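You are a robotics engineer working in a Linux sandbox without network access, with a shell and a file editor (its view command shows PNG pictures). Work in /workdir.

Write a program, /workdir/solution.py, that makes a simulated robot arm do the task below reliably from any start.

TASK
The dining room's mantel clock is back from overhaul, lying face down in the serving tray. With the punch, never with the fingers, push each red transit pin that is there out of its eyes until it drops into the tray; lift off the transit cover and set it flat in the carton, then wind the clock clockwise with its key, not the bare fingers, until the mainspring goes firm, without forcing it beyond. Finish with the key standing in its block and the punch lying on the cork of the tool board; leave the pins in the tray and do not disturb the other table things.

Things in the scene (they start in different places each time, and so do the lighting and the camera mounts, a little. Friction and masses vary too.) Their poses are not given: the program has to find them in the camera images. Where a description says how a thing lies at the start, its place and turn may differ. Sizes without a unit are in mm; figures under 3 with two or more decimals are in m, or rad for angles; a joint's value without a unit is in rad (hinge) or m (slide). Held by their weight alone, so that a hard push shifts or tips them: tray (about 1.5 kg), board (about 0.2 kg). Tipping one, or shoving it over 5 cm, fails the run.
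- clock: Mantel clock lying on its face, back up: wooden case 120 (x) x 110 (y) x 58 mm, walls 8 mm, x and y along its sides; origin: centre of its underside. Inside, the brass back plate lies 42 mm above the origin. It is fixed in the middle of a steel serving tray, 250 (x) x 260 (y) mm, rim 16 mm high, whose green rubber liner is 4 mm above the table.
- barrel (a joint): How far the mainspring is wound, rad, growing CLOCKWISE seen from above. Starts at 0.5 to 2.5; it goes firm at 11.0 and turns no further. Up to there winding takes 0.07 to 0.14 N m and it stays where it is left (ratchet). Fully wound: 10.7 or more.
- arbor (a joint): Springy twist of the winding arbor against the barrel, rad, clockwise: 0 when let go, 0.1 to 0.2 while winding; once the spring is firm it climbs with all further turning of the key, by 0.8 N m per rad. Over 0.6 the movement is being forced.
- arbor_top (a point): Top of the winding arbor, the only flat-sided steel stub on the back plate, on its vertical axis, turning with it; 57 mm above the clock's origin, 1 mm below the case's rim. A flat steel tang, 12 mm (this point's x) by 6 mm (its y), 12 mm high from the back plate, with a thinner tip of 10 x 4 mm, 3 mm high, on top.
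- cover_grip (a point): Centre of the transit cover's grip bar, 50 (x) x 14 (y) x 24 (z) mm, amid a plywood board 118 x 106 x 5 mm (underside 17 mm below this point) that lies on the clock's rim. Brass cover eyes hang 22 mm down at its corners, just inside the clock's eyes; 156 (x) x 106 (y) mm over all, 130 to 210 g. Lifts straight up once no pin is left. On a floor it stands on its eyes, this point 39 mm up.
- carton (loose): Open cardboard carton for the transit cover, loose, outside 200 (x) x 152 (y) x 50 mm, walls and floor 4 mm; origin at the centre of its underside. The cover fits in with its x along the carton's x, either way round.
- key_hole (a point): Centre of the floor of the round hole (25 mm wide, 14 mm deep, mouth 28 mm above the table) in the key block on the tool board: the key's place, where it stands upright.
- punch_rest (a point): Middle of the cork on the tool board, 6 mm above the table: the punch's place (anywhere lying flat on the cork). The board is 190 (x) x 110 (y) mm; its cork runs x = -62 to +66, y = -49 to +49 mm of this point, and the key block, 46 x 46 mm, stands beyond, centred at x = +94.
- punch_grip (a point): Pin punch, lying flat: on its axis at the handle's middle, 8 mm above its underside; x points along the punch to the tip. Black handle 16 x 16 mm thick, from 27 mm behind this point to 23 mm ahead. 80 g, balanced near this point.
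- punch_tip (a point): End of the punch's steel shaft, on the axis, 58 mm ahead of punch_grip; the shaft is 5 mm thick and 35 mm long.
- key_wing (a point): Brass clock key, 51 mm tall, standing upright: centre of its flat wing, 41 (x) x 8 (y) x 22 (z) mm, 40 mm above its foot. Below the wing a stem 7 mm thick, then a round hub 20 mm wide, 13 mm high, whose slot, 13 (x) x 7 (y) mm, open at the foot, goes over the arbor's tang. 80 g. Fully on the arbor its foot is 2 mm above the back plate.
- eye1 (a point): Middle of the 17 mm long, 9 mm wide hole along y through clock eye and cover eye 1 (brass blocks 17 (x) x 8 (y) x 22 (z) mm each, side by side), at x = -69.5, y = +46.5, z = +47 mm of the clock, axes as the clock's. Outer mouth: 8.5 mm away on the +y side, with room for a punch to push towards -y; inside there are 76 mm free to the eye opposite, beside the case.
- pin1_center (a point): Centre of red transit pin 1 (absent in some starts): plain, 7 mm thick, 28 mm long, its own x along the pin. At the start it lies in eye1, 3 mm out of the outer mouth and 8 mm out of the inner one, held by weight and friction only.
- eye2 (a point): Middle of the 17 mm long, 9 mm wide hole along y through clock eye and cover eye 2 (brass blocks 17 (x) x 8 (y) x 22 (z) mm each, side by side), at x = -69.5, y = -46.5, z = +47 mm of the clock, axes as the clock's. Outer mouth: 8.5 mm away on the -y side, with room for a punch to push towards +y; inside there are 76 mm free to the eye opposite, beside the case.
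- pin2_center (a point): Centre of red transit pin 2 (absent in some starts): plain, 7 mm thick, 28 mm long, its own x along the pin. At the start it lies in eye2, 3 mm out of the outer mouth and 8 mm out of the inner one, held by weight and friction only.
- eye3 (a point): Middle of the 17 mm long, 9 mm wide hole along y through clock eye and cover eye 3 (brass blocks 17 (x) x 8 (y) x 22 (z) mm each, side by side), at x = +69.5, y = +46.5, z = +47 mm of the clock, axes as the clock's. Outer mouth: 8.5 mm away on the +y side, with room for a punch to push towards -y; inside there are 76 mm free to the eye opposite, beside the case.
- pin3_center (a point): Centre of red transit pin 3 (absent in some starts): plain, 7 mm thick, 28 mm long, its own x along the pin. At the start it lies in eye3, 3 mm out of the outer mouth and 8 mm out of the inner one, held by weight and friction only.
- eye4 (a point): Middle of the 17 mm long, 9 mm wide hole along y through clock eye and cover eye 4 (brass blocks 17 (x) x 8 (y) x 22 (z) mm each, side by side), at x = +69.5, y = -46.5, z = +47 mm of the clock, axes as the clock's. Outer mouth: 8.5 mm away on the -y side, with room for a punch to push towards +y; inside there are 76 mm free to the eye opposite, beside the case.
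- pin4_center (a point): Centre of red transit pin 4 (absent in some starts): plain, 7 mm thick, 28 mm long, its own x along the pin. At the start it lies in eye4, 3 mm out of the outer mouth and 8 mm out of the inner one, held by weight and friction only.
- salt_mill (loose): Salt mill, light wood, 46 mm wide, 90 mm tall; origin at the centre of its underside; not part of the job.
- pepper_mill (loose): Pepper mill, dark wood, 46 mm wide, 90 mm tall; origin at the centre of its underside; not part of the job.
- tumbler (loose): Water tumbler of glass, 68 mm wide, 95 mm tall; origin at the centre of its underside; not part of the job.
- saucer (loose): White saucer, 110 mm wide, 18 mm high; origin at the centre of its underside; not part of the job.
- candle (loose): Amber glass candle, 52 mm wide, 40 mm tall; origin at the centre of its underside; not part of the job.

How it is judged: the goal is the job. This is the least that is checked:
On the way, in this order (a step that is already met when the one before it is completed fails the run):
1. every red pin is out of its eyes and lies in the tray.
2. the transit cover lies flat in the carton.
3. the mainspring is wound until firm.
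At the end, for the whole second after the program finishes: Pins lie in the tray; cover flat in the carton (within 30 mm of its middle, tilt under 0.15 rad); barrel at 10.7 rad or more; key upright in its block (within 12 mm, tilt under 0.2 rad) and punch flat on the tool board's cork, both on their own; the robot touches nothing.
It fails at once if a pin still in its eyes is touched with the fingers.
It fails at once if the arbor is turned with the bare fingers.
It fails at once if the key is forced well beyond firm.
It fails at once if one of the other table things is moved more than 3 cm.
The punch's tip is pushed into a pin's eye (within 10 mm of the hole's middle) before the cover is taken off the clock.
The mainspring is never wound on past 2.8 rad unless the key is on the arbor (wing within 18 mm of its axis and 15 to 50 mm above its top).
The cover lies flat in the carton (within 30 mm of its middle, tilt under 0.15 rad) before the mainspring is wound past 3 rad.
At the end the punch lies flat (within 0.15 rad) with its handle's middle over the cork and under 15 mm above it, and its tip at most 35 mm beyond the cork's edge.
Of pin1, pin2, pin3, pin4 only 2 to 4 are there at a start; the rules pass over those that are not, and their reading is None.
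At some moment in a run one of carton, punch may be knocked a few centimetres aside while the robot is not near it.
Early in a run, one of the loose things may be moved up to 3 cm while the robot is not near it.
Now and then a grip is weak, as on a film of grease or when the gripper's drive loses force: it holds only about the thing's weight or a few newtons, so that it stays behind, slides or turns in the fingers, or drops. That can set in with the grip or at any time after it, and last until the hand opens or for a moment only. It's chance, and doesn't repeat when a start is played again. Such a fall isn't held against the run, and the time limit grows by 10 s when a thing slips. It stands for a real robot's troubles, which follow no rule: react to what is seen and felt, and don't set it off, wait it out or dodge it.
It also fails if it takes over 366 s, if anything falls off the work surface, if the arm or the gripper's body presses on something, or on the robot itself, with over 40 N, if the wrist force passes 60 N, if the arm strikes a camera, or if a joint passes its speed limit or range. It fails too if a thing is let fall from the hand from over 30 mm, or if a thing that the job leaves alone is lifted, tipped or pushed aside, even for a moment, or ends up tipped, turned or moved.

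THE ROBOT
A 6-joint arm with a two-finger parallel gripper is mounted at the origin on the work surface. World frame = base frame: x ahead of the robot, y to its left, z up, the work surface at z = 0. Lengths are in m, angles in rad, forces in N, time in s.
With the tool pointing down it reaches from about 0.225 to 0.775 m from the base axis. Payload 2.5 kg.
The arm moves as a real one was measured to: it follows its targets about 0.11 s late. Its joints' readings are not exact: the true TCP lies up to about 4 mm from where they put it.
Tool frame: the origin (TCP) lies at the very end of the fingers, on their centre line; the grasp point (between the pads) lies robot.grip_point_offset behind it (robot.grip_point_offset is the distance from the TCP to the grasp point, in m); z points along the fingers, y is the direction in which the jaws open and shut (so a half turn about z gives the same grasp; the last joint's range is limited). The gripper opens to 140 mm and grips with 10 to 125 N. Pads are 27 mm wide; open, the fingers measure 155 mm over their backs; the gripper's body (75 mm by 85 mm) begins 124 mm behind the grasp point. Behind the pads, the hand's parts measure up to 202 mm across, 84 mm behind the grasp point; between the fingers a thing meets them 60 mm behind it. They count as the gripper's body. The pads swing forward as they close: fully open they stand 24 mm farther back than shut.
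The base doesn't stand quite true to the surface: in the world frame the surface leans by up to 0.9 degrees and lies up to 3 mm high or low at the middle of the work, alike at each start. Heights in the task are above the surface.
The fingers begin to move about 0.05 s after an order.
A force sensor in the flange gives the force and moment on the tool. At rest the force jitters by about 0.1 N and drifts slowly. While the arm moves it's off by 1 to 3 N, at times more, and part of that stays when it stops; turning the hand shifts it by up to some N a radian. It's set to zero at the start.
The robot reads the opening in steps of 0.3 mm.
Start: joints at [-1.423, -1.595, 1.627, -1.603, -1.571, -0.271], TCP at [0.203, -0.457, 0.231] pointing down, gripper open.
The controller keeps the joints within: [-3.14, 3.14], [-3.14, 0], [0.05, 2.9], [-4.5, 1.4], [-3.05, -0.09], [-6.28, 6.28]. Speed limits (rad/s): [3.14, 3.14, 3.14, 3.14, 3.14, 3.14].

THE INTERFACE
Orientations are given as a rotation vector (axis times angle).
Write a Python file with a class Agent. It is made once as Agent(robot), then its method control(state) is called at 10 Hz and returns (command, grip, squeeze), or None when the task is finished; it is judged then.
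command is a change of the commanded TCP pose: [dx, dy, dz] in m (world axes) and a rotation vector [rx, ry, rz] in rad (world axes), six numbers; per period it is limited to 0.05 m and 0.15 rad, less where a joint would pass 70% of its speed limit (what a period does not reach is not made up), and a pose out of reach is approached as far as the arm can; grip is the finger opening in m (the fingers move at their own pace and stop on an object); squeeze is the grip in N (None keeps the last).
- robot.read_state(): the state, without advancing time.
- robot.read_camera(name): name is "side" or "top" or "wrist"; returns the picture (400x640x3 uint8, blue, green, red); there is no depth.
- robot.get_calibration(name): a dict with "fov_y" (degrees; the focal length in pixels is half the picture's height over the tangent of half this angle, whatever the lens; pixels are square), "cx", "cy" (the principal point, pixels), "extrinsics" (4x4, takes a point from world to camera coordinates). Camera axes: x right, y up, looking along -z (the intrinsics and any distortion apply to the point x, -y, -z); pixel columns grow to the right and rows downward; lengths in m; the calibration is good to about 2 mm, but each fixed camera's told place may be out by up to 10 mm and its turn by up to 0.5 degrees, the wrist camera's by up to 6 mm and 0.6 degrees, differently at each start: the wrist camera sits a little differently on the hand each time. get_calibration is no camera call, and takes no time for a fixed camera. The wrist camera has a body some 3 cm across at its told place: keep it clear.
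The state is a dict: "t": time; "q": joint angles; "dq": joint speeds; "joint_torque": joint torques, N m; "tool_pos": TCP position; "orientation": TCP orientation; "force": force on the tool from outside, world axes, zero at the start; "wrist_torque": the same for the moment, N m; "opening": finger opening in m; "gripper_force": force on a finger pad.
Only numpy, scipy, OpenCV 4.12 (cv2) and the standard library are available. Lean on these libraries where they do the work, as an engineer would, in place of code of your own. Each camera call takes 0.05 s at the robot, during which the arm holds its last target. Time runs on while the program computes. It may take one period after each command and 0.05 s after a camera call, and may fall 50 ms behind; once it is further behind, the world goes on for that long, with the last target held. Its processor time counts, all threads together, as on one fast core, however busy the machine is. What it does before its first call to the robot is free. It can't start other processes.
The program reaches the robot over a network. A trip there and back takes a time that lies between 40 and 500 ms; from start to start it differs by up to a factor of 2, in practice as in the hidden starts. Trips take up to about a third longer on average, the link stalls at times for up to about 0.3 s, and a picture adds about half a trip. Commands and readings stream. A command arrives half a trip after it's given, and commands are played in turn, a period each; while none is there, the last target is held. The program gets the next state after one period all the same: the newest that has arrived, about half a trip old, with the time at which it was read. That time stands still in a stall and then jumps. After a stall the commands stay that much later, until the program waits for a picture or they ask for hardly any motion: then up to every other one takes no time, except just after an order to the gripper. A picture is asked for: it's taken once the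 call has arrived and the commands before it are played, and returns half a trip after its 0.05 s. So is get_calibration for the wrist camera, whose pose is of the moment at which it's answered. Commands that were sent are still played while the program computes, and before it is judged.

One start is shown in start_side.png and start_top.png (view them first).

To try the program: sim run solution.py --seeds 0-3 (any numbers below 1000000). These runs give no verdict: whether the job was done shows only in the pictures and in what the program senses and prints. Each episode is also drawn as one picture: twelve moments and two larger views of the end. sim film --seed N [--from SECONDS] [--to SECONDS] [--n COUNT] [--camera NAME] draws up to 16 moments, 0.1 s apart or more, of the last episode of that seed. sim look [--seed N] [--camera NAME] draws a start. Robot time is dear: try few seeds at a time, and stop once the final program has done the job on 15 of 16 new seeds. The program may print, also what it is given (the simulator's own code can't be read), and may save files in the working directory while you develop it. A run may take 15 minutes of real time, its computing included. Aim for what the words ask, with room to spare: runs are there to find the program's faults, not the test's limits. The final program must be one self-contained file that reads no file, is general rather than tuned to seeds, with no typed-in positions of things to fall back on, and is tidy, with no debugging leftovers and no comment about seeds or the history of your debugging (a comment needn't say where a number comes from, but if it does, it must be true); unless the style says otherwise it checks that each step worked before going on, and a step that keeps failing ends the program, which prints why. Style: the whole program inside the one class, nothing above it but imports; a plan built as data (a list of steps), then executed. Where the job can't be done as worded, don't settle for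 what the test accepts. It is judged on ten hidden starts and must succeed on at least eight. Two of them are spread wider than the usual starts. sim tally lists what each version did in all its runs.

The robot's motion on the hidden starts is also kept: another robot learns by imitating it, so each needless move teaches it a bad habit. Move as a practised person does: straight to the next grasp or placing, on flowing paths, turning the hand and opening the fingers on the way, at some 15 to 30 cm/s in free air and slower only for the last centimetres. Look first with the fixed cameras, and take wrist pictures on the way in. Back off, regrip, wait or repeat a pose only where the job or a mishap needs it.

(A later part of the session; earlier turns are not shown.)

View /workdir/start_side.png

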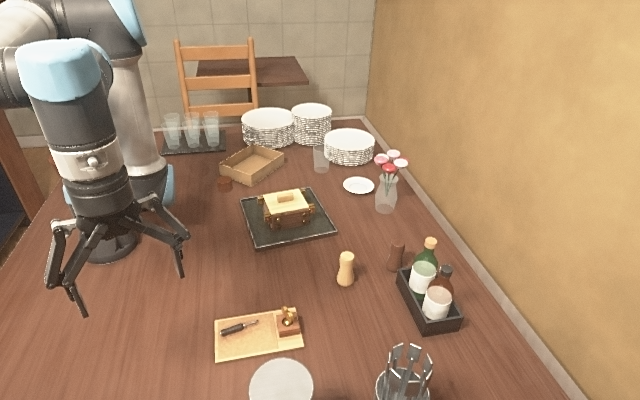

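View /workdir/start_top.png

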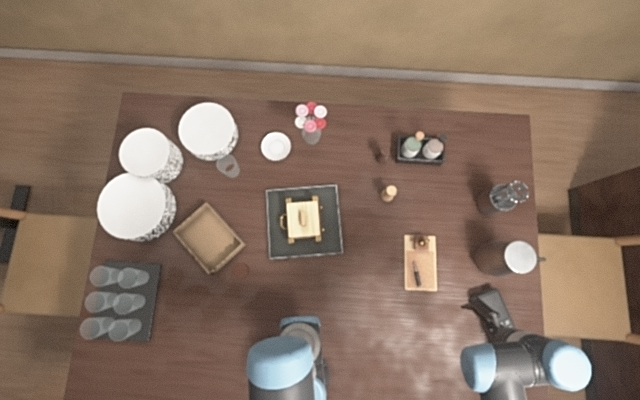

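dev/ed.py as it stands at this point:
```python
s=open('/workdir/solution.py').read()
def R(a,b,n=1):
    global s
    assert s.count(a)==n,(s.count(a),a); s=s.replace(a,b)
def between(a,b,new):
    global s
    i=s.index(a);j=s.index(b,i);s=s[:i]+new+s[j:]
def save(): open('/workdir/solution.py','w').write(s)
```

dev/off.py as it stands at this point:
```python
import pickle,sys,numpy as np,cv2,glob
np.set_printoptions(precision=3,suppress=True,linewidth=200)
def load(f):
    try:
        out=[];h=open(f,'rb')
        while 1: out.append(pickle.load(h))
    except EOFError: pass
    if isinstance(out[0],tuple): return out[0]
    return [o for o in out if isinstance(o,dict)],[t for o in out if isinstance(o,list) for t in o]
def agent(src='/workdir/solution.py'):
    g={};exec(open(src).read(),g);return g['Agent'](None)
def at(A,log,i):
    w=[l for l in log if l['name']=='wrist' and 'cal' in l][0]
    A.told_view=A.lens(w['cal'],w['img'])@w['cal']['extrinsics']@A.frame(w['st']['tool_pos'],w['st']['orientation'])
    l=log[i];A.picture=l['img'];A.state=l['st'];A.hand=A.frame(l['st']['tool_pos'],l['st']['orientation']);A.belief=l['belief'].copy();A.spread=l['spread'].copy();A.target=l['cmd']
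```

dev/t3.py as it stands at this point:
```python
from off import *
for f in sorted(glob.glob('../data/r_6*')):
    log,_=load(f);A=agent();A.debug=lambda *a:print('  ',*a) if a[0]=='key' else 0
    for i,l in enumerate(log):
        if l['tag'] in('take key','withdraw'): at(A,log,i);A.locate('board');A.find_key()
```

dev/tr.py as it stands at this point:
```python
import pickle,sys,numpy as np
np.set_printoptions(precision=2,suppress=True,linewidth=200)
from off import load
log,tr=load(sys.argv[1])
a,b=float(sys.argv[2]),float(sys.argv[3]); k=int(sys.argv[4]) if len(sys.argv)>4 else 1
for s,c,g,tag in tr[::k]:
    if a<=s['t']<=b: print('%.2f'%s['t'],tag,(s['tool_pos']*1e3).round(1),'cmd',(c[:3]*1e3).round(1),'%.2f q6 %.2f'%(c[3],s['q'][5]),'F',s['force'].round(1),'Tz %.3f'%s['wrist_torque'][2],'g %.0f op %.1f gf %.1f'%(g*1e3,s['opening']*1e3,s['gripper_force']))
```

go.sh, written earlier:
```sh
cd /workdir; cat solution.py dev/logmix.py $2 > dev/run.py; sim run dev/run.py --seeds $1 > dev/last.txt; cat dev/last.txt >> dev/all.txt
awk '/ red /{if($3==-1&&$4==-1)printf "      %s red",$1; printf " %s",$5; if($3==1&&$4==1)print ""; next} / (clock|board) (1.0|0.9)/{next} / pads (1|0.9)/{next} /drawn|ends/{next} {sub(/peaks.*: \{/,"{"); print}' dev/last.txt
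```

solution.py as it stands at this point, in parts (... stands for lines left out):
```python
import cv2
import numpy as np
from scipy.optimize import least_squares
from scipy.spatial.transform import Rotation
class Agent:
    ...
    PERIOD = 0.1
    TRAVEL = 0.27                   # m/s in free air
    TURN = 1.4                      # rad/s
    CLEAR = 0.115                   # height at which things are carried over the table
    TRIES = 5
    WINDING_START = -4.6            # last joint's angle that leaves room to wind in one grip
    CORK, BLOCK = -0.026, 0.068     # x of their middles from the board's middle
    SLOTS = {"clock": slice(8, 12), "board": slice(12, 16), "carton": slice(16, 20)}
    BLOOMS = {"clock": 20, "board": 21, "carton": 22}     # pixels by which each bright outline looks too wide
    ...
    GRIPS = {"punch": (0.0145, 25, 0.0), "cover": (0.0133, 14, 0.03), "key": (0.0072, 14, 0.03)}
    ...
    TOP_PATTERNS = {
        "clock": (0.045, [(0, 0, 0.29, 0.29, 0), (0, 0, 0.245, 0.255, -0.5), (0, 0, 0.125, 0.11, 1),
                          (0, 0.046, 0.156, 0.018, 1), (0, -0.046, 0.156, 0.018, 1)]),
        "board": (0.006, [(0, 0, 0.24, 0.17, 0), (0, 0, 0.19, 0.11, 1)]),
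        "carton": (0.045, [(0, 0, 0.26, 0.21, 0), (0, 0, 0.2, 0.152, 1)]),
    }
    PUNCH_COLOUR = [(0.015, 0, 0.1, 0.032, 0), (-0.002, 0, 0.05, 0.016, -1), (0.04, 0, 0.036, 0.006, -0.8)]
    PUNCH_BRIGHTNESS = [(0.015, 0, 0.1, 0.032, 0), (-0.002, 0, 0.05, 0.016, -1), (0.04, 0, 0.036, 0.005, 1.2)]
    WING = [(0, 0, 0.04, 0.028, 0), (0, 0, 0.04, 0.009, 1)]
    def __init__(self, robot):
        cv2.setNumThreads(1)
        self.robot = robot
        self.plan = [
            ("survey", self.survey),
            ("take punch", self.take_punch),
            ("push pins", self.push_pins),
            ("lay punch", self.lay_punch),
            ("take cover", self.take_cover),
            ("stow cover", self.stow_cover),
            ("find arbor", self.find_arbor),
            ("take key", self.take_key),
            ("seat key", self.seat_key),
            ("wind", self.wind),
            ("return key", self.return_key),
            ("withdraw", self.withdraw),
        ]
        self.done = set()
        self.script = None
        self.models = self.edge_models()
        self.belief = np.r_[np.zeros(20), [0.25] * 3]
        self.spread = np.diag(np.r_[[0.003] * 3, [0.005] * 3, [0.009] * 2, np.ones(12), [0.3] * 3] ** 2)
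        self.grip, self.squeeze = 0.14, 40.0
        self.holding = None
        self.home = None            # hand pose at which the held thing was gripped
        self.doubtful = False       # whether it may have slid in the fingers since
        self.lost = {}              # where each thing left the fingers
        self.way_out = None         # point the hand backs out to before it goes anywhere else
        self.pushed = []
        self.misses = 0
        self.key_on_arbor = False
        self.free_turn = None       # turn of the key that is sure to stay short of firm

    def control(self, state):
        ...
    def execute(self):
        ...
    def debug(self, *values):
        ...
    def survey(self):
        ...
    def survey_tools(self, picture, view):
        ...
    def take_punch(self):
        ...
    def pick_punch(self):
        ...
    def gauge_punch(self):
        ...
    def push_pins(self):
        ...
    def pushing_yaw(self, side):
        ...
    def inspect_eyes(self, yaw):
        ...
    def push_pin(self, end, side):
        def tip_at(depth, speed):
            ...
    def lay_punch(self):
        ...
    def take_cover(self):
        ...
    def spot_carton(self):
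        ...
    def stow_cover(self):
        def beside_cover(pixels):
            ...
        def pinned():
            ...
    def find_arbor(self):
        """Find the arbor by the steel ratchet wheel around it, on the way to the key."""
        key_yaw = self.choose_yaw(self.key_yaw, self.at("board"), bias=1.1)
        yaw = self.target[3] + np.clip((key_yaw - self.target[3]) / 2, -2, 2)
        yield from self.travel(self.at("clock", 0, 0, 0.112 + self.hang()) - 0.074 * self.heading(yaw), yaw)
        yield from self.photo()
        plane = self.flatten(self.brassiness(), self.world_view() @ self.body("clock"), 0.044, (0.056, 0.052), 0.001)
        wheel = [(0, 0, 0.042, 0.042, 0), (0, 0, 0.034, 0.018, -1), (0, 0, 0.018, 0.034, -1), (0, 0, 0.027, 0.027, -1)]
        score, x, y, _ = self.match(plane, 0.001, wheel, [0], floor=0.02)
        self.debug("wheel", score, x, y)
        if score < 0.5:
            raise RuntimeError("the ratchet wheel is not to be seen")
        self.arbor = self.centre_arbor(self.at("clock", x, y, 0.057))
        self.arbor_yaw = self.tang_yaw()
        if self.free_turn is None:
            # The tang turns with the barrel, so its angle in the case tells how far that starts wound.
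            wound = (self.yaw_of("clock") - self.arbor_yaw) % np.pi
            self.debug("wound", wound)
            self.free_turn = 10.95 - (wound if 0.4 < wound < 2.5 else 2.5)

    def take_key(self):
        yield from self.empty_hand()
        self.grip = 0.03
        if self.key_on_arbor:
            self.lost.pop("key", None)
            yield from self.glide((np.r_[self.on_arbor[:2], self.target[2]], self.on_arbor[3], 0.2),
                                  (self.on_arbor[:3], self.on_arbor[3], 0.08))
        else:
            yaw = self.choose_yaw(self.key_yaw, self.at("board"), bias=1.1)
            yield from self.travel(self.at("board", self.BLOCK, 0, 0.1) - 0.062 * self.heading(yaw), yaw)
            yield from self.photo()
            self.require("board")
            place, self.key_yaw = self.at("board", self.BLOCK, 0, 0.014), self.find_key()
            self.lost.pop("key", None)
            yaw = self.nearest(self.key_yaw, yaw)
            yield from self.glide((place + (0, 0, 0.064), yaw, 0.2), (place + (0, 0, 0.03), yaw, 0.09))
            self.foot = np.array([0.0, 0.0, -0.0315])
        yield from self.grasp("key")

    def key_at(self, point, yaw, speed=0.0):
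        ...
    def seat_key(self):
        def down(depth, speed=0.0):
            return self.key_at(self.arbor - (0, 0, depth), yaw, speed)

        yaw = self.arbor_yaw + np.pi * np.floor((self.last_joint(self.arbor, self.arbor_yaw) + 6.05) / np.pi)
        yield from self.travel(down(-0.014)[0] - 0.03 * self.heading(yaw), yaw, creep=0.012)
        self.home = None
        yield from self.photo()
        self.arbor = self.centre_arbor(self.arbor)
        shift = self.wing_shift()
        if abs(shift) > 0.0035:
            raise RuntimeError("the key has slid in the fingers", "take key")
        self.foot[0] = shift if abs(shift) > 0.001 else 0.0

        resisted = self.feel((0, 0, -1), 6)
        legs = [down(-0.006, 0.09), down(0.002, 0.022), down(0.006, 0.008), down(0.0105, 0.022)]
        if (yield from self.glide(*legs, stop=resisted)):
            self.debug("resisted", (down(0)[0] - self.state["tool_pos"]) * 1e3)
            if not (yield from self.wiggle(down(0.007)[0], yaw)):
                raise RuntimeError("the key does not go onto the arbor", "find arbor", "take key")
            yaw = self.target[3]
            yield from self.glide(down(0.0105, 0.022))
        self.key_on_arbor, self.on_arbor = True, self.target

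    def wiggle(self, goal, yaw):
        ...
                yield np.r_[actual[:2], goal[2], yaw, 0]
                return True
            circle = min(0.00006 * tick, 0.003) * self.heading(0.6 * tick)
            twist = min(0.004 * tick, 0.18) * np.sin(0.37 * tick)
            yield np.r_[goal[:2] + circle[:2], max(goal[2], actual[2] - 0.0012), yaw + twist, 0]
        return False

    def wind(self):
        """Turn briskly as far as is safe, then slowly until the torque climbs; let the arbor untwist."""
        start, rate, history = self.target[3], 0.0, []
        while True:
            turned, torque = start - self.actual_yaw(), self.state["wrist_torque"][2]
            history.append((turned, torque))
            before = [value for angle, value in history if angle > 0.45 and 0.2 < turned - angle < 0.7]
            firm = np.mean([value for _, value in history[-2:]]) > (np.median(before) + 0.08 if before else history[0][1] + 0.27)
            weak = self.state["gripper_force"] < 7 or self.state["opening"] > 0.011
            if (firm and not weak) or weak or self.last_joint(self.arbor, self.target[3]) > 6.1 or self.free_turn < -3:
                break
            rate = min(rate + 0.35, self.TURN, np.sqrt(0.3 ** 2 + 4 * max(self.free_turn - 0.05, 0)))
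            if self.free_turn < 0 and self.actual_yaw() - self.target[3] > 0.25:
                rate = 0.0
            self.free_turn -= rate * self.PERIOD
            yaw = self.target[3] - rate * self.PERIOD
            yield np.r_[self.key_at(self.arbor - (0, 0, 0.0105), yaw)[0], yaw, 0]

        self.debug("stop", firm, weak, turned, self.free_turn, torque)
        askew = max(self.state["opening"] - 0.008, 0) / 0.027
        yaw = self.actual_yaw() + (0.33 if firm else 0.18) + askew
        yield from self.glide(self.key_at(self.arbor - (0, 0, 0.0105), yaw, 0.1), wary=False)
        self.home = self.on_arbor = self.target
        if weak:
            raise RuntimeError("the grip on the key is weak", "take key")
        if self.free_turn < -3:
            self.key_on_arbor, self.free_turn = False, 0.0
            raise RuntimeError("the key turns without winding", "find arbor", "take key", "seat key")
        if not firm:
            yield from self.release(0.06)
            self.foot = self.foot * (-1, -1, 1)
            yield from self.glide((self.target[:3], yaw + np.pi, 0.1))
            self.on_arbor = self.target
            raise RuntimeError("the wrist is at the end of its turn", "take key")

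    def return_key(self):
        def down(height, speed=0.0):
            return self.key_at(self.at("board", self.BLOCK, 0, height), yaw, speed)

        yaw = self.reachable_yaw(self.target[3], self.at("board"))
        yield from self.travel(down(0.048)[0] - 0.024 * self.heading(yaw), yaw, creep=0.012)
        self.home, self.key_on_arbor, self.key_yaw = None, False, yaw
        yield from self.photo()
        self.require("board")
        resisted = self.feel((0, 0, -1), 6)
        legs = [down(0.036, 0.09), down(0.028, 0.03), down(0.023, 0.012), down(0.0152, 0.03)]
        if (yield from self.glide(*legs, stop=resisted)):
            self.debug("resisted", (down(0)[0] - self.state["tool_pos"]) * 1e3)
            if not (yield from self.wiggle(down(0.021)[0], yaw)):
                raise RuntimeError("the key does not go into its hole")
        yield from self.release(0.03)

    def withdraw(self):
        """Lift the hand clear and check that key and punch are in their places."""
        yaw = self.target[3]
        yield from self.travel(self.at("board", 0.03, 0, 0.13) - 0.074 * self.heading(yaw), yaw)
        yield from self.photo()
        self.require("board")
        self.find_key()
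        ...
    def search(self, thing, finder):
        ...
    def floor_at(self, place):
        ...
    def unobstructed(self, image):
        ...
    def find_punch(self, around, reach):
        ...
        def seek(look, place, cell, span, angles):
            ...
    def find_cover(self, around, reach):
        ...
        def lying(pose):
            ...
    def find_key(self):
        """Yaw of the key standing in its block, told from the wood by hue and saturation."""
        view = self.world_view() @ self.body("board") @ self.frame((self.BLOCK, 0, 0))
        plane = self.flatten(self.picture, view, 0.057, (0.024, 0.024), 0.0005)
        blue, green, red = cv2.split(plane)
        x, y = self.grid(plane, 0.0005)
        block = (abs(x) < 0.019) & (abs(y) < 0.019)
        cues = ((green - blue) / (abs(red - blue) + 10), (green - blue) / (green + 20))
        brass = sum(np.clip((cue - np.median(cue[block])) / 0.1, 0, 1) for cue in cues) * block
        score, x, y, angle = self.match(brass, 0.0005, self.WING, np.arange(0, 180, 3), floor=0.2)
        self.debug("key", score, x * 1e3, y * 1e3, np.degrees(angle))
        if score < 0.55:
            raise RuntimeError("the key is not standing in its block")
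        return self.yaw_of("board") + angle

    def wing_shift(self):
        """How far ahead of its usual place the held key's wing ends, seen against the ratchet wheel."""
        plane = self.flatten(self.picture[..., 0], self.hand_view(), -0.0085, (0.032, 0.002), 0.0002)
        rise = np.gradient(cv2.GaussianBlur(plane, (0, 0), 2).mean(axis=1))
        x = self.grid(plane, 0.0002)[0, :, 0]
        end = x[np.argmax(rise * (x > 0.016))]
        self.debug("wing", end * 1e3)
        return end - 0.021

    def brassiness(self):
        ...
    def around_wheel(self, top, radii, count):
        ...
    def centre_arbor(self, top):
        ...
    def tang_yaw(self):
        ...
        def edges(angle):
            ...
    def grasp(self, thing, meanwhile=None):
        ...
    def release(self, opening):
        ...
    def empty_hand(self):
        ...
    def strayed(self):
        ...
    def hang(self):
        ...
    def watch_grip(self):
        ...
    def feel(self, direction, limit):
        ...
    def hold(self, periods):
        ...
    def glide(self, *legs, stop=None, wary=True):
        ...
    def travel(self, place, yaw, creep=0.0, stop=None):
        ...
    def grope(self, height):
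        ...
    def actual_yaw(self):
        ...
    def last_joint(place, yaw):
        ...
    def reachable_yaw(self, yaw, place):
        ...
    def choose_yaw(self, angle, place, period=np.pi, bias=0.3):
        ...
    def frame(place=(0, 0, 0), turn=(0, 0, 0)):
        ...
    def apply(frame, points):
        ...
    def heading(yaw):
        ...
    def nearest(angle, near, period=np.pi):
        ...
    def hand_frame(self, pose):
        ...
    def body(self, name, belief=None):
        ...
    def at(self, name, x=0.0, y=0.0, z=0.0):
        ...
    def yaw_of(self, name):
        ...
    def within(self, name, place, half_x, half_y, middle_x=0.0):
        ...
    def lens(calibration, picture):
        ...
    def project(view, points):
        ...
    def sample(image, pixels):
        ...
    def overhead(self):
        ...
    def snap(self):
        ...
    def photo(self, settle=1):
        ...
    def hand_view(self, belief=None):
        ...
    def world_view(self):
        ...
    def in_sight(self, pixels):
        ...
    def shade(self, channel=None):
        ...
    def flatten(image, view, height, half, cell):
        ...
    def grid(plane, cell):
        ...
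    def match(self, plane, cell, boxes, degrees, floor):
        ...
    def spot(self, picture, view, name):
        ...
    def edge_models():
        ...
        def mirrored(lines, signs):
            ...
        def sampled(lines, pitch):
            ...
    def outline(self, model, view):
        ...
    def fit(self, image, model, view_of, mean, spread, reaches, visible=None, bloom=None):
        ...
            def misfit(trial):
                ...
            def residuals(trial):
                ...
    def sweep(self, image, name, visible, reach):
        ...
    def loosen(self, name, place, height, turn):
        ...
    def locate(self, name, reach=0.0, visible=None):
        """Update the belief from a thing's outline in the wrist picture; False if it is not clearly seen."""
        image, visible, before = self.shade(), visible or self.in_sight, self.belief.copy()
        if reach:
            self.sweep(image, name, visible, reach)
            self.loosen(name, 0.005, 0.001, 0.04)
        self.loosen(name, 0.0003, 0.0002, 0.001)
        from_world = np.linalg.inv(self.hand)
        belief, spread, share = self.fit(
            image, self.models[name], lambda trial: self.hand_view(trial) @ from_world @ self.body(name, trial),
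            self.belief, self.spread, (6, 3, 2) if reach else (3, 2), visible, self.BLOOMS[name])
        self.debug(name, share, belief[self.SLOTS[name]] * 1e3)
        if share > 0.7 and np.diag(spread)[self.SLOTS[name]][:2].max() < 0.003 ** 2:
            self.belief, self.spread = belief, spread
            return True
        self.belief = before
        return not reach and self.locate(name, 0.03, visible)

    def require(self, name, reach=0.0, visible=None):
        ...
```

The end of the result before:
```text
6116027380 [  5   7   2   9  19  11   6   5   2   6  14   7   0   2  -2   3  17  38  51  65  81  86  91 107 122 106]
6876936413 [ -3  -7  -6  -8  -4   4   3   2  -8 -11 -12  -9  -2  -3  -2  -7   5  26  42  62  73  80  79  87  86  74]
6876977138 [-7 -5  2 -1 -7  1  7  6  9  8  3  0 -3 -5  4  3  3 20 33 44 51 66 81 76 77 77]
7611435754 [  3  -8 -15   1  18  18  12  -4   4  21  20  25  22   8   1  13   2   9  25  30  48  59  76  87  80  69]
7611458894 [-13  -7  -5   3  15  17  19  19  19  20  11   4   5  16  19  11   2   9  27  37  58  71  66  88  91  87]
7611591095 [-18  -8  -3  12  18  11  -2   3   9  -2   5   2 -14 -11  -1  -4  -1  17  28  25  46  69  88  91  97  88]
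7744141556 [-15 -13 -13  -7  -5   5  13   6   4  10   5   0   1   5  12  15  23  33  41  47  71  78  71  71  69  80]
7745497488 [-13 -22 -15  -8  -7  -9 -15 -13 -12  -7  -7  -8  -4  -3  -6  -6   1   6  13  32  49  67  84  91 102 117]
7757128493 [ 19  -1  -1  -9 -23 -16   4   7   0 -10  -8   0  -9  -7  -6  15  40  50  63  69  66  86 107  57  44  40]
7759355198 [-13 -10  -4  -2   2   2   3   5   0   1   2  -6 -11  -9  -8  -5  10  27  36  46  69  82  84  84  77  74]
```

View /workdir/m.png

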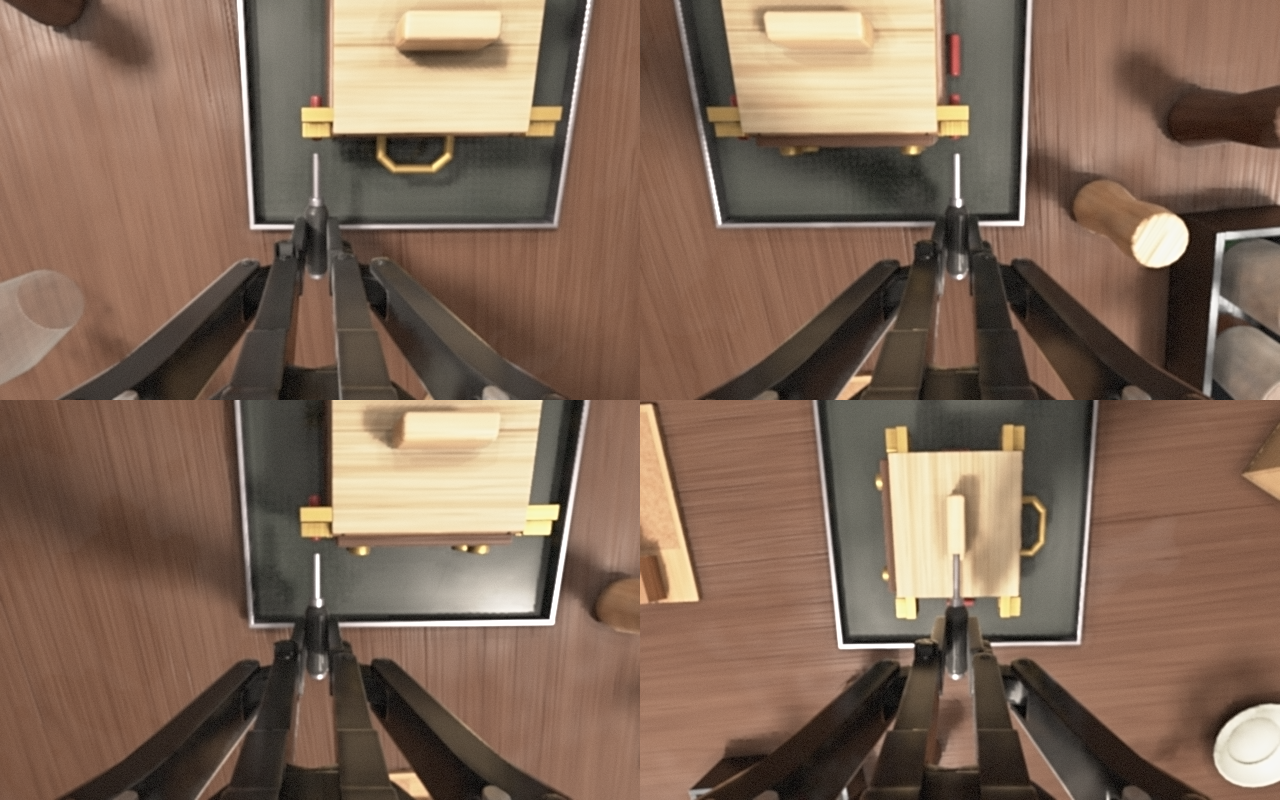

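```bash
cd /workdir/dev; python3 - <<'E'
import ed;from ed import R,between,save
R('''        self.free_turn = None       # turn of the key that is sure to stay short of firm
''','''        self.wound = 1.5            # best guess of the barrel's angle
''')
R("    TRIES = 5\n","    TRIES = 5\n    FIRM = 11.0                     # barrel angle at which the mainspring goes firm\n    SEATED = 0.0105                 # depth of the key's foot below the arbor's top\n")
between("        if self.free_turn is None:","    def take_key",'''        # The tang turns with the barrel, so its angle in the case tells how far that is wound.
        self.wound = self.nearest(self.yaw_of("clock") - self.arbor_yaw, self.wound)
        self.debug("wound", self.wound)

''')
R("down(0.0105, 0.022)","down(self.SEATED, 0.022)",2)
R('''        self.key_on_arbor, self.on_arbor = True, self.target
''','''        self.key_on_arbor, self.on_arbor = True, self.target
        self.firm_yaw = yaw - (self.FIRM - self.wound)
''')
between("    def wind(self)","    def return_key",'''    def wind(self):
        """Turn briskly until the spring is nearly wound, then slowly until it goes firm; let the arbor untwist."""
        rate, readings, outcome = 0.0, [], None
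        while not outcome:
            to_go = self.target[3] - self.firm_yaw
            rate = min(rate + 0.35, self.TURN, np.sqrt(0.3 ** 2 + 4 * max(to_go, 0)))
            if to_go < 0 and self.actual_yaw() - self.target[3] > 0.25:
                rate = 0.0
            yaw = self.target[3] - rate * self.PERIOD
            yield np.r_[self.key_at(self.arbor - (0, 0, self.SEATED), yaw)[0], yaw, 0]

            # Play and give in the key and fingers put the firm point some 0.4 rad past `firm_yaw`.
            past = self.firm_yaw - self.actual_yaw()
            readings.append((past, self.state["wrist_torque"][2]))
            rise = self.torque_rise(np.array(readings))
            if self.state["gripper_force"] < 0.6 * self.squeeze or self.state["opening"] > 0.011:
                outcome = "weak"
            elif past > 0.25 and rise > 0.07:
                outcome = "firm"
            elif past > 1.0 or rise > 0.25:
                outcome = "unexpected"
            elif self.last_joint(self.arbor, yaw) > 6.1:
                outcome = "wrist"

        self.debug("stop", outcome, past, rise)
        self.wound = min(self.FIRM + past - 0.4, self.FIRM)
        askew = max(self.state["opening"] - 0.008, 0) / 0.027
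        yaw = self.actual_yaw() + askew + (0.45 if past > 0.4 else 0.2)
        yield from self.glide(self.key_at(self.arbor - (0, 0, self.SEATED), yaw, 0.1), wary=False)
        self.home = self.on_arbor = self.target
        if outcome == "weak":
            raise RuntimeError("the grip on the key is weak", "take key")
        if outcome == "unexpected":
            self.key_on_arbor = False
            raise RuntimeError("the torque does not fit the turn", "find arbor", "take key", "seat key")
        if outcome == "wrist":
            yield from self.release(0.06)
            yield from self.hold(1)
            yield from self.glide((self.target[:3], yaw + np.pi, 0.1))
            self.foot, self.firm_yaw, self.on_arbor = self.foot * (-1, -1, 1), self.firm_yaw + np.pi, self.target
            raise RuntimeError("the wrist is at the end of its turn", "take key")

    @staticmethod
    def torque_rise(readings):
        """Recent rise of the torque in readings (turn, torque), less the sensor's drift as seen a revolution before."""
        turn, torque = readings.T
        ago = turn[-1] - turn
        before, last_lap = (ago > 0.2) & (ago < 0.55), abs(ago - 2 * np.pi) < 0.7
        if not before.any():
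            return 0.0
        drift = np.polyfit(turn[last_lap], torque[last_lap], 1)[0] if ago[0] > 2 * np.pi + 1.2 else 0.0
        return torque[-2:].mean() - torque[before].mean() - drift * ago[before].mean()

''')
R("return end - 0.021","return end - 0.0205")
R("share > 0.7 and","share > 0.62 and")
between('''        score, x, y, angle = self.match(brass''','''            raise RuntimeError("the key is not standing''','''        angle = self.match(brass, 0.0005, self.WING, np.arange(0, 180, 3), floor=0.2)[3]
        along, across = abs(x * np.cos(angle) + y * np.sin(angle)), abs(y * np.cos(angle) - x * np.sin(angle))
        lobes = brass[(abs(along - 0.016) < 0.002) & (across < 0.003)].mean()
        beside = brass[(abs(across - 0.016) < 0.002) & (along < 0.003)].mean()
        self.debug("key", lobes, beside, np.degrees(angle))
        if lobes - beside < 0.3:
''')
save()
E
cat > t3.py <<'E'
from off import *
for f in sorted(glob.glob('../data/r_[67]*')):
    log,tr=load(f);A=agent();A.debug=lambda *a:print(np.array(a[1:]),end=' ') if a[0]=='key' else 0
    for i,l in enumerate(log):
        if l['tag'] in('take key','withdraw'):
            b=A.belief;P=A.spread;at(A,log,i);b[:20]=A.belief[:20];P=np.eye(23)*.01;P[:20,:20]=A.spread[:20,:20];A.belief,A.spread=b,P;A.locate('board');A.find_key()
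    w=[x[0] for x in tr if x[3]=='wind']
    if len(w)>80:
        r=np.array([(x['q'][5],x['wrist_torque'][2]) for x in w]);n=r[:,0].argmax()+1;m=np.array([A.torque_rise(r[:i]) for i in range(1,n+1)]);print('\n',(m[:-16].max()*1e3).round(),(m[-16:]*1e3).round(),end='')
    print()
E
python3 t3.py
cat > fault.py <<'E'


import os
class Agent(Agent):
    FAULT=eval(open('/workdir/dev/fault.txt').read())   # thing, seconds after grasp, periods open
    def grasp(self,thing,meanwhile=None):
        yield from super().grasp(thing,meanwhile)
        if not hasattr(self,'faults'):
            rng=np.random.default_rng(int(abs(self.clock_from_top[1])*1e6)+self.FAULT.get('salt',0)); self.faults={k:rng.uniform(*v) for k,v in self.FAULT.items() if k in self.GRIPS}
        if thing in self.faults: self.drop_at=self.state['t']+self.faults.pop(thing)
    def control(self,state):
        out=super().control(state)
        if out and getattr(self,'drop_at',1e9)<state['t']<getattr(self,'drop_at',1e9)+.25:
            print('   DROP',round(state['t'],1),state['tool_pos'].round(3)); return out[0],0.022,out[2]
        return out
    def find_arbor(self):
        if self.FAULT.get('short'): self.done|={n for n,_ in self.plan}; return
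        yield from super().find_arbor()
E
echo "dict(punch=(0.3,2.2),cover=(0.3,2.3),short=1)" > fault.txt; bash go.sh 30-33 dev/fault.py | grep -v 'printed\|wheel\|carton top 0.[89]'
```

```text
[ 1.919  0.004 54.   ] [  1.556   0.    120.   ] 

[ 1.702  0.007 15.   ] [ 1.217  0.008 81.   ] 
[ 1.649  0.    33.   ] [ 1.459  0.002 63.   ] 
 104.0 [ 13.   6.  -1.   1.  -5.   2.  22.  36.  48.  59.  72.  79.  87. 106. 119. 116.]

[ 1.7    0.023 15.   ] [ 1.477  0.094 69.   ] 
 108.0 [ -7.  -5.   2.   0.  -3.  -7.   5.  28.  45.  63.  73.  82.  83.  91. 107. 107.]
[ 1.912  0.    33.   ] [ 1.533  0.039 66.   ] [ 1.514  0.01  66.   ] 
 89.0 [  3.   5.   3.   1.   7.   6.   4.  20.  35.  45.  52.  66.  79.  85.  96. 103.]
[1.725 0.    3.   ] [1.719 0.002 3.   ] [1.722 0.    3.   ] [1.741 0.    3.   ] [1.736 0.002 3.   ] 
[ 1.533  0.004 21.   ] [ 1.558  0.004 42.   ] 
 90.0 [15. 14. 13.  5.  0. 13.  5. 15. 29. 30. 49. 56. 78. 95. 88. 81.]
[1.636 0.005 0.   ] [  1.717   0.028 114.   ] [  1.861   0.026 111.   ] 
[  1.889   0.    135.   ] [ 1.913  0.11  84.   ] 
 66.0 [ -1.  -6.  -5.   7.  10.  -5. -15. -10.   7.  21.  38.  43.  44.  69.  79.  73.]
[  1.961   0.    138.   ] [ 1.648  0.066 72.   ] 
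 98.0 [ 14.   1. -13.  -4.   3.   2.  -0.  14.  24.  27.  39.  63.  82.  94.  98.  98.]
[  1.616   0.041 132.   ] [ 1.431  0.003 57.   ] 
 102.0 [  8.   6.   6.  13.  20.  22.  30.  39.  46.  52.  73.  90.  84.  82.  94. 105.]
[1.509 0.019 6.   ] [ 1.632  0.05  75.   ] 
 78.0 [ -9. -11.  -8.  -6.  -7.  -9.  -1.   4.  13.  31.  48.  68.  87.  98. 110. 121.]
[  1.769   0.022 138.   ] [ 1.863  0.096 87.   ] 
 92.0 [ -6.   1.  -5.  -7. -11.  17.  43.  48.  62.  68.  67.  89. 106. 102.  91.  89.]
[  1.663   0.002 153.   ] [ 1.955  0.052 63.   ] 
 91.0 [ 0. -5. -9. -6. -4. -1.  9. 24. 34. 45. 68. 82. 83. 87. 92. 96.]
seed 30: ran (57.68 s, 0.46 s of it while the program computed)
  {'wrist_N': 35.51, 'joint_speed': 0.5}
    /workdir/data/r_8050051769.pkl
      2.8 punch 0.898 [0.444, -0.215, 0.003] 5.0
       DROP 5.7 [ 0.471 -0.12   0.117]
       DROP 5.8 [ 0.479 -0.094  0.117]
    5.9 s, push pins: the grip on the punch is weak
       DROP 5.9 [ 0.486 -0.068  0.118]
    6.3 s, take punch: the punch slipped out of the fingers
      7.6 punch 0.807 [0.508, -0.063, -0.002] 4.913
      9.1 punch 0.887 [0.507, -0.057, -0.002] 4.913
      17.8 punch 0.895 [0.444, -0.219, 0.004] 4.913
      22.3 red -0.045 0.28 -0.044 0.281
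      29.4 clock 0.872 [570.4, 110.02, 4.65, 66.7]
      33.7 red -0.039 -0.039 -0.037 -0.032
    39.9 s, stow cover: the grip on the cover is weak
       DROP 40.5 [0.57  0.11  0.084]
       DROP 40.6 [0.57  0.11  0.086]
      42.9 cover 0.869 0.977 [0.569, 0.11, 0.068, 0.067, 0.003, 0.005]
    47.1 s, stow cover: the cover slipped out of the fingers
      48.3 cover 0.871 0.977 [0.569, 0.109, 0.069, 0.065, 0.011, -0.004]
      54.5 carton 1.0 [398.46, 370.33, -0.56, -1434.06]
    The clock is wound and the tools are back in their places.
seed 31: ran (34.78 s, 0.98 s of it while the program computed)
  {'wrist_N': 35.94, 'joint_speed': 0.49}
    /workdir/data/r_8050051491.pkl
      0.7 pads 0.743
      2.6 punch 0.838 [0.375, -0.362, 0.001] 5.92
       DROP 6.6 [ 0.501 -0.082  0.121]
    7.0 s, push pins: the grip on the punch is weak
       DROP 6.7 [ 0.506 -0.07   0.122]
    7.4 s, take punch: the punch slipped out of the fingers
      8.5 punch 0.592 [0.591, -0.012, 0.004] 3.098
      11.2 punch 0.613 [0.512, 0.007, 0.067] 3.578
      13.8 punch 0.576 [0.593, -0.022, 0.004] 3.107
    13.8 s, take punch: the punch is not where it was seen
      15.0 punch 0.646 [0.51, 0.021, 0.067] 2.932
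      16.4 punch 0.639 [0.507, 0.021, 0.067] 2.967
    20.3 s, take punch: no firm grip on the punch
      21.7 punch 0.659 [0.511, 0.021, 0.067] 2.932
      22.9 punch 0.648 [0.507, 0.021, 0.067] 2.967
    26.8 s, take punch: no firm grip on the punch
      28.1 punch 0.658 [0.512, 0.021, 0.067] 2.932
      29.4 punch 0.641 [0.508, 0.021, 0.067] 2.967
    33.3 s, take punch: no firm grip on the punch
    Giving up: 'take punch' keeps failing.
seed 32: ran (65.13 s, 1.49 s of it while the program computed)
  {'wrist_N': 3.7, 'joint_speed': 0.58}
    /workdir/data/r_8050342011.pkl
      2.8 punch 0.847 [0.418, -0.329, 0.002] 3.299
       DROP 5.1 [ 0.418 -0.328  0.052]
       DROP 5.2 [ 0.418 -0.326  0.075]
    5.3 s, push pins: the grip on the punch is weak
      8.9 board 0.785 [444.0, -308.29, -4.13, -81.61]
      8.9 punch 0.63 [0.429, -0.362, 0.002] 3.351
      10.5 board 0.898 [443.46, -308.3, -3.4, -82.82]
      14.1 punch 0.79 [0.436, -0.304, 0.002] 3.351
      18.5 red 0.313 -0.039 0.259 0.271
      19.9 clock 0.756 [538.26, 41.82, 2.48, -120.34]
      33.7 red -0.033 -0.036 -0.022 -0.028
       DROP 42.1 [0.499 0.33  0.142]
       DROP 42.2 [0.496 0.349 0.135]
      42.7 carton 1.0 [492.17, 369.7, -1.61, -646.22]
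    43.0 s, stow cover: the cover slipped out of the fingers
      44.3 cover 0.802 1.0 [0.491, 0.368, 0.031, 2.511, -0.009, -0.011]
      47.6 carton top 0.763 0.44 -0.276 -0.105
      52.0 carton 0.368 [449.9, -311.94, -1.44, -82.14]
      53.5 carton 0.338 [406.11, -275.74, -1.2, -81.11]
    53.5 s, stow cover: the carton is not where it was seen
      55.4 carton 0.368 [449.8, -311.88, -1.44, -82.73]
      56.9 carton 0.306 [397.92, -275.11, -1.14, -80.62]
    56.9 s, stow cover: the carton is not where it was seen
      58.6 carton 0.368 [449.8, -311.9, -1.44, -82.86]
      60.1 carton 0.323 [397.41, -275.1, -1.15, -80.02]
    60.1 s, stow cover: the carton is not where it was seen
      61.9 carton 0.386 [449.78, -311.98, -1.45, -82.79]
      63.5 carton 0.323 [397.37, -275.07, -1.15, -80.86]
    63.5 s, stow cover: the carton is not where it was seen
    Giving up: 'stow cover' keeps failing.
seed 33: stopped at 15.74 s: the force at the wrist passed 60 N (15.74 s, 0.64 s of it while the program computed)
  {'wrist_N': 63.92, 'joint_speed': 0.49}
    /workdir/data/r_8050375276.pkl
      0.5 pads 0.886
      2.4 punch 0.886 [0.387, -0.32, 0.002] 0.166
       DROP 5.4 [ 0.466 -0.248  0.119]
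       DROP 5.5 [ 0.483 -0.232  0.119]
    5.6 s, push pins: the grip on the punch is weak
       DROP 5.6 [ 0.499 -0.218  0.12 ]
    6.0 s, take punch: the punch slipped out of the fingers
      7.0 punch 0.58 [0.51, -0.171, 0.004] 3.211
      9.5 punch 0.667 [0.553, -0.119, 0.067] 3.037
      12.1 punch 0.456 [0.554, -0.118, 0.067] 3.15
    12.1 s, take punch: the punch is not where it was seen
      13.2 punch 0.611 [0.642, -0.088, 0.004] 2.906
      14.5 punch 0.614 [0.639, -0.093, 0.004] 3.011
4 run
```

```bash
cd /workdir/dev; python3 - <<'E'
from off import *
ims=[]
for f,idx in (('8050051491',[4,5,6]),('8050375276',[4,5,8]),('8050342011',[4,5]),('8050051769',[4])):
    log,_=load(f'../data/r_{f}.pkl');ims+=[log[i]['img'] for i in idx]
cv2.imwrite('../m.png',np.vstack([np.hstack(ims[i:i+3]) for i in (0,3,6)]))
E
python3 tr.py ../data/r_8050051769.pkl 39 48 3 | cut -c1-140;  python3 tr.py ../data/r_8050375276.pkl 14.5 16 | cut -c1-140
```

View /workdir/m.png

```text
39.00 take cover [569.6 109.4  84.3] cmd [569.8 109.8  71.6] 3.21 q6 -3.25 F [ 1.9  0.8 -1. ] Tz 0.067 g 40 op 40.0 gf 0.0
39.30 take cover [569.7 109.8  72.1] cmd [569.8 109.8  71.1] 3.21 q6 -3.25 F [ 2.   0.1 -0.4] Tz 0.067 g 0 op 40.0 gf 0.0
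39.83 stow cover [569.8 109.8  71.2] cmd [569.8 109.8  74.1] 3.21 q6 -3.25 F [1.8 0.1 0.1] Tz 0.049 g 0 op 13.6 gf 9.7
40.13 take cover [569.7 109.8  73.7] cmd [569.8 109.8  82.3] 3.21 q6 -3.25 F [ 1.4 -0.9 -1.5] Tz 0.062 g 0 op 13.6 gf 5.9
40.43 take cover [569.7 109.8  81.4] cmd [569.8 109.8  87.1] 3.21 q6 -3.25 F [ 2.5 -0.3 -0.6] Tz 0.091 g 0 op 13.6 gf 4.8
40.73 take cover [569.8 109.8  87. ] cmd [569.8 109.8  86.1] 3.21 q6 -3.25 F [ 2.  -0.9 -0.6] Tz 0.066 g 0 op 17.6 gf 0.0
41.03 take cover [569.9 109.8  86.9] cmd [569.8 109.8  88.9] 3.21 q6 -3.25 F [-2.6 -0.7 12.7] Tz 0.082 g 0 op 12.9 gf 16.5
41.33 take cover [569.7 109.8  87.7] cmd [569.8 109.8  88.9] 3.21 q6 -3.25 F [ 1.8 -0.3 -3.2] Tz 0.076 g 40 op 12.9 gf 15.2
41.63 take cover [569.8 109.8  88.9] cmd [572.8 110.  100.8] 3.21 q6 -3.25 F [ 1.7 -0.4 -1.1] Tz 0.073 g 55 op 40.0 gf 0.0
41.93 take cover [572.4 110.   99. ] cmd [614.2 112.8 147.1] 3.21 q6 -3.25 F [ 1.5 -0.6 -1.2] Tz 0.059 g 55 op 54.9 gf 0.0
42.23 take cover [609.8 112.5 142.6] cmd [656.2 115.7 177.6] 3.21 q6 -3.25 F [ 1.7 -1.   0.7] Tz 0.078 g 55 op 54.9 gf 0.0
42.53 take cover [653.4 115.5 175.4] cmd [659.6 116.  180. ] 3.21 q6 -3.24 F [ 3.3 -0.5  0.8] Tz 0.064 g 55 op 54.9 gf 0.0
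43.07 take cover [659.3 115.9 179.8] cmd [635.4 114.3 161.6] 3.21 q6 -3.24 F [ 1.7 -0.4 -0.3] Tz 0.054 g 55 op 54.9 gf 0.0
43.37 take cover [637.9 114.4 163.3] cmd [582.8 110.5 118.6] 3.21 q6 -3.24 F [ 3.9 -0.7  1.2] Tz 0.094 g 55 op 54.9 gf 0.0
43.67 take cover [587.4 110.9 122.4] cmd [569.2 109.6  95. ] 3.21 q6 -3.25 F [ 1.1 -1.8 -0.3] Tz 0.096 g 55 op 54.9 gf 0.0
43.97 take cover [569.5 109.6  96.6] cmd [569.2 109.6  91.2] 3.21 q6 -3.25 F [ 1.6 -0.5 -0.1] Tz 0.055 g 55 op 54.9 gf 0.0
44.27 take cover [569.2 109.6  91.2] cmd [569.2 109.6  88.2] 3.21 q6 -3.25 F [ 1.8 -0.1  0.4] Tz 0.071 g 55 op 54.9 gf 0.0
44.57 take cover [569.2 109.6  88.4] cmd [569.2 109.6  85.2] 3.21 q6 -3.25 F [1.3 0.  0.3] Tz 0.049 g 55 op 54.9 gf 0.0
44.87 take cover [569.2 109.6  85.4] cmd [569.2 109.6  82.2] 3.21 q6 -3.25 F [ 1.9 -0.3  0.5] Tz 0.057 g 55 op 54.9 gf 0.0
45.17 take cover [569.2 109.6  82.4] cmd [569.2 109.6  79.2] 3.21 q6 -3.25 F [ 1.7 -0.5  0.2] Tz 0.062 g 55 op 54.9 gf 0.0
45.47 take cover [569.2 109.6  79.4] cmd [569.2 109.6  76.2] 3.21 q6 -3.25 F [ 1.5 -0.7  0.7] Tz 0.060 g 55 op 54.9 gf 0.0
45.77 take cover [569.2 109.6  76.4] cmd [569.2 109.6  73.2] 3.21 q6 -3.25 F [ 2.1  0.2 -0.5] Tz 0.063 g 55 op 54.9 gf 0.0
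46.07 take cover [569.2 109.6  73.5] cmd [569.2 109.6  73.2] 3.21 q6 -3.25 F [ 2.1 -0.3  0.2] Tz 0.087 g 0 op 54.9 gf 0.0
46.60 stow cover [569.2 109.6  73.3] cmd [569.2 109.6  79.9] 3.21 q6 -3.25 F [ 3.  -0.5 -0.7] Tz 0.072 g 0 op 13.2 gf 16.2
46.90 stow cover [569.1 109.5  79.2] cmd [568.3 110.9 110.4] 3.22 q6 -3.25 F [ 2.2 -0.3 -2. ] Tz 0.057 g 0 op 13.2 gf 14.1
47.20 take cover [568.3 110.9 106.8] cmd [576.4 116.5 131.5] 3.25 q6 -3.26 F [ 1.8  0.3 -1. ] Tz 0.070 g 55 op 0.0 gf 0.0
47.50 take cover [574.8 116.5 130.6] cmd [631.6 118.6 164.2] 3.25 q6 -3.28 F [ 1.7 -1.  -1.3] Tz 0.058 g 55 op 52.9 gf 0.0
47.80 take cover [626.1 118.4 161. ] cmd [658.3 119.6 179.9] 3.25 q6 -3.28 F [ 2.1 -0.5 -0.6] Tz 0.037 g 55 op 54.9 gf 0.0
14.65 take punch [671.5 -95.   94.2] cmd [662.5 -94.4  92.5] -3.35 q6 3.04 F [ 1.8 -0.8  0.3] Tz -0.012 g 36 op 35.9 gf 0.0
14.75 take punch [671.3 -95.1  94.2] cmd [654.4 -93.8  90. ] -3.32 q6 3.04 F [ 1.8 -0.8  0.3] Tz -0.019 g 36 op 35.9 gf 0.0
14.85 take punch [669.2 -94.9  93.8] cmd [646.4 -93.2  86. ] -3.30 q6 3.03 F [ 1.9 -0.3 -0.1] Tz -0.021 g 36 op 35.9 gf 0.0
14.95 take punch [663.9 -94.5  92.7] cmd [640.8 -92.8  80.8] -3.28 q6 3.01 F [ 2.8 -1.7  1.2] Tz -0.010 g 36 op 35.9 gf 0.0
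15.05 take punch [656.5 -94.   90.5] cmd [639.2 -92.7  75. ] -3.27 q6 2.98 F [ 2.3 -0.8  0.4] Tz -0.010 g 36 op 35.9 gf 0.0
15.15 take punch [648.7 -93.4  86.9] cmd [639.2 -92.7  69. ] -3.27 q6 2.95 F [ 0.4 -1.   1.3] Tz -0.010 g 36 op 35.9 gf 0.0
15.25 take punch [642.7 -92.9  82.1] cmd [639.2 -92.7  63. ] -3.27 q6 2.93 F [ 0.3 -0.4  0.7] Tz -0.005 g 36 op 35.9 gf 0.0
15.35 take punch [640.  -92.7  76.6] cmd [639.2 -92.7  57. ] -3.27 q6 2.92 F [ 0.9 -1.2  0.5] Tz -0.006 g 36 op 35.9 gf 0.0
```

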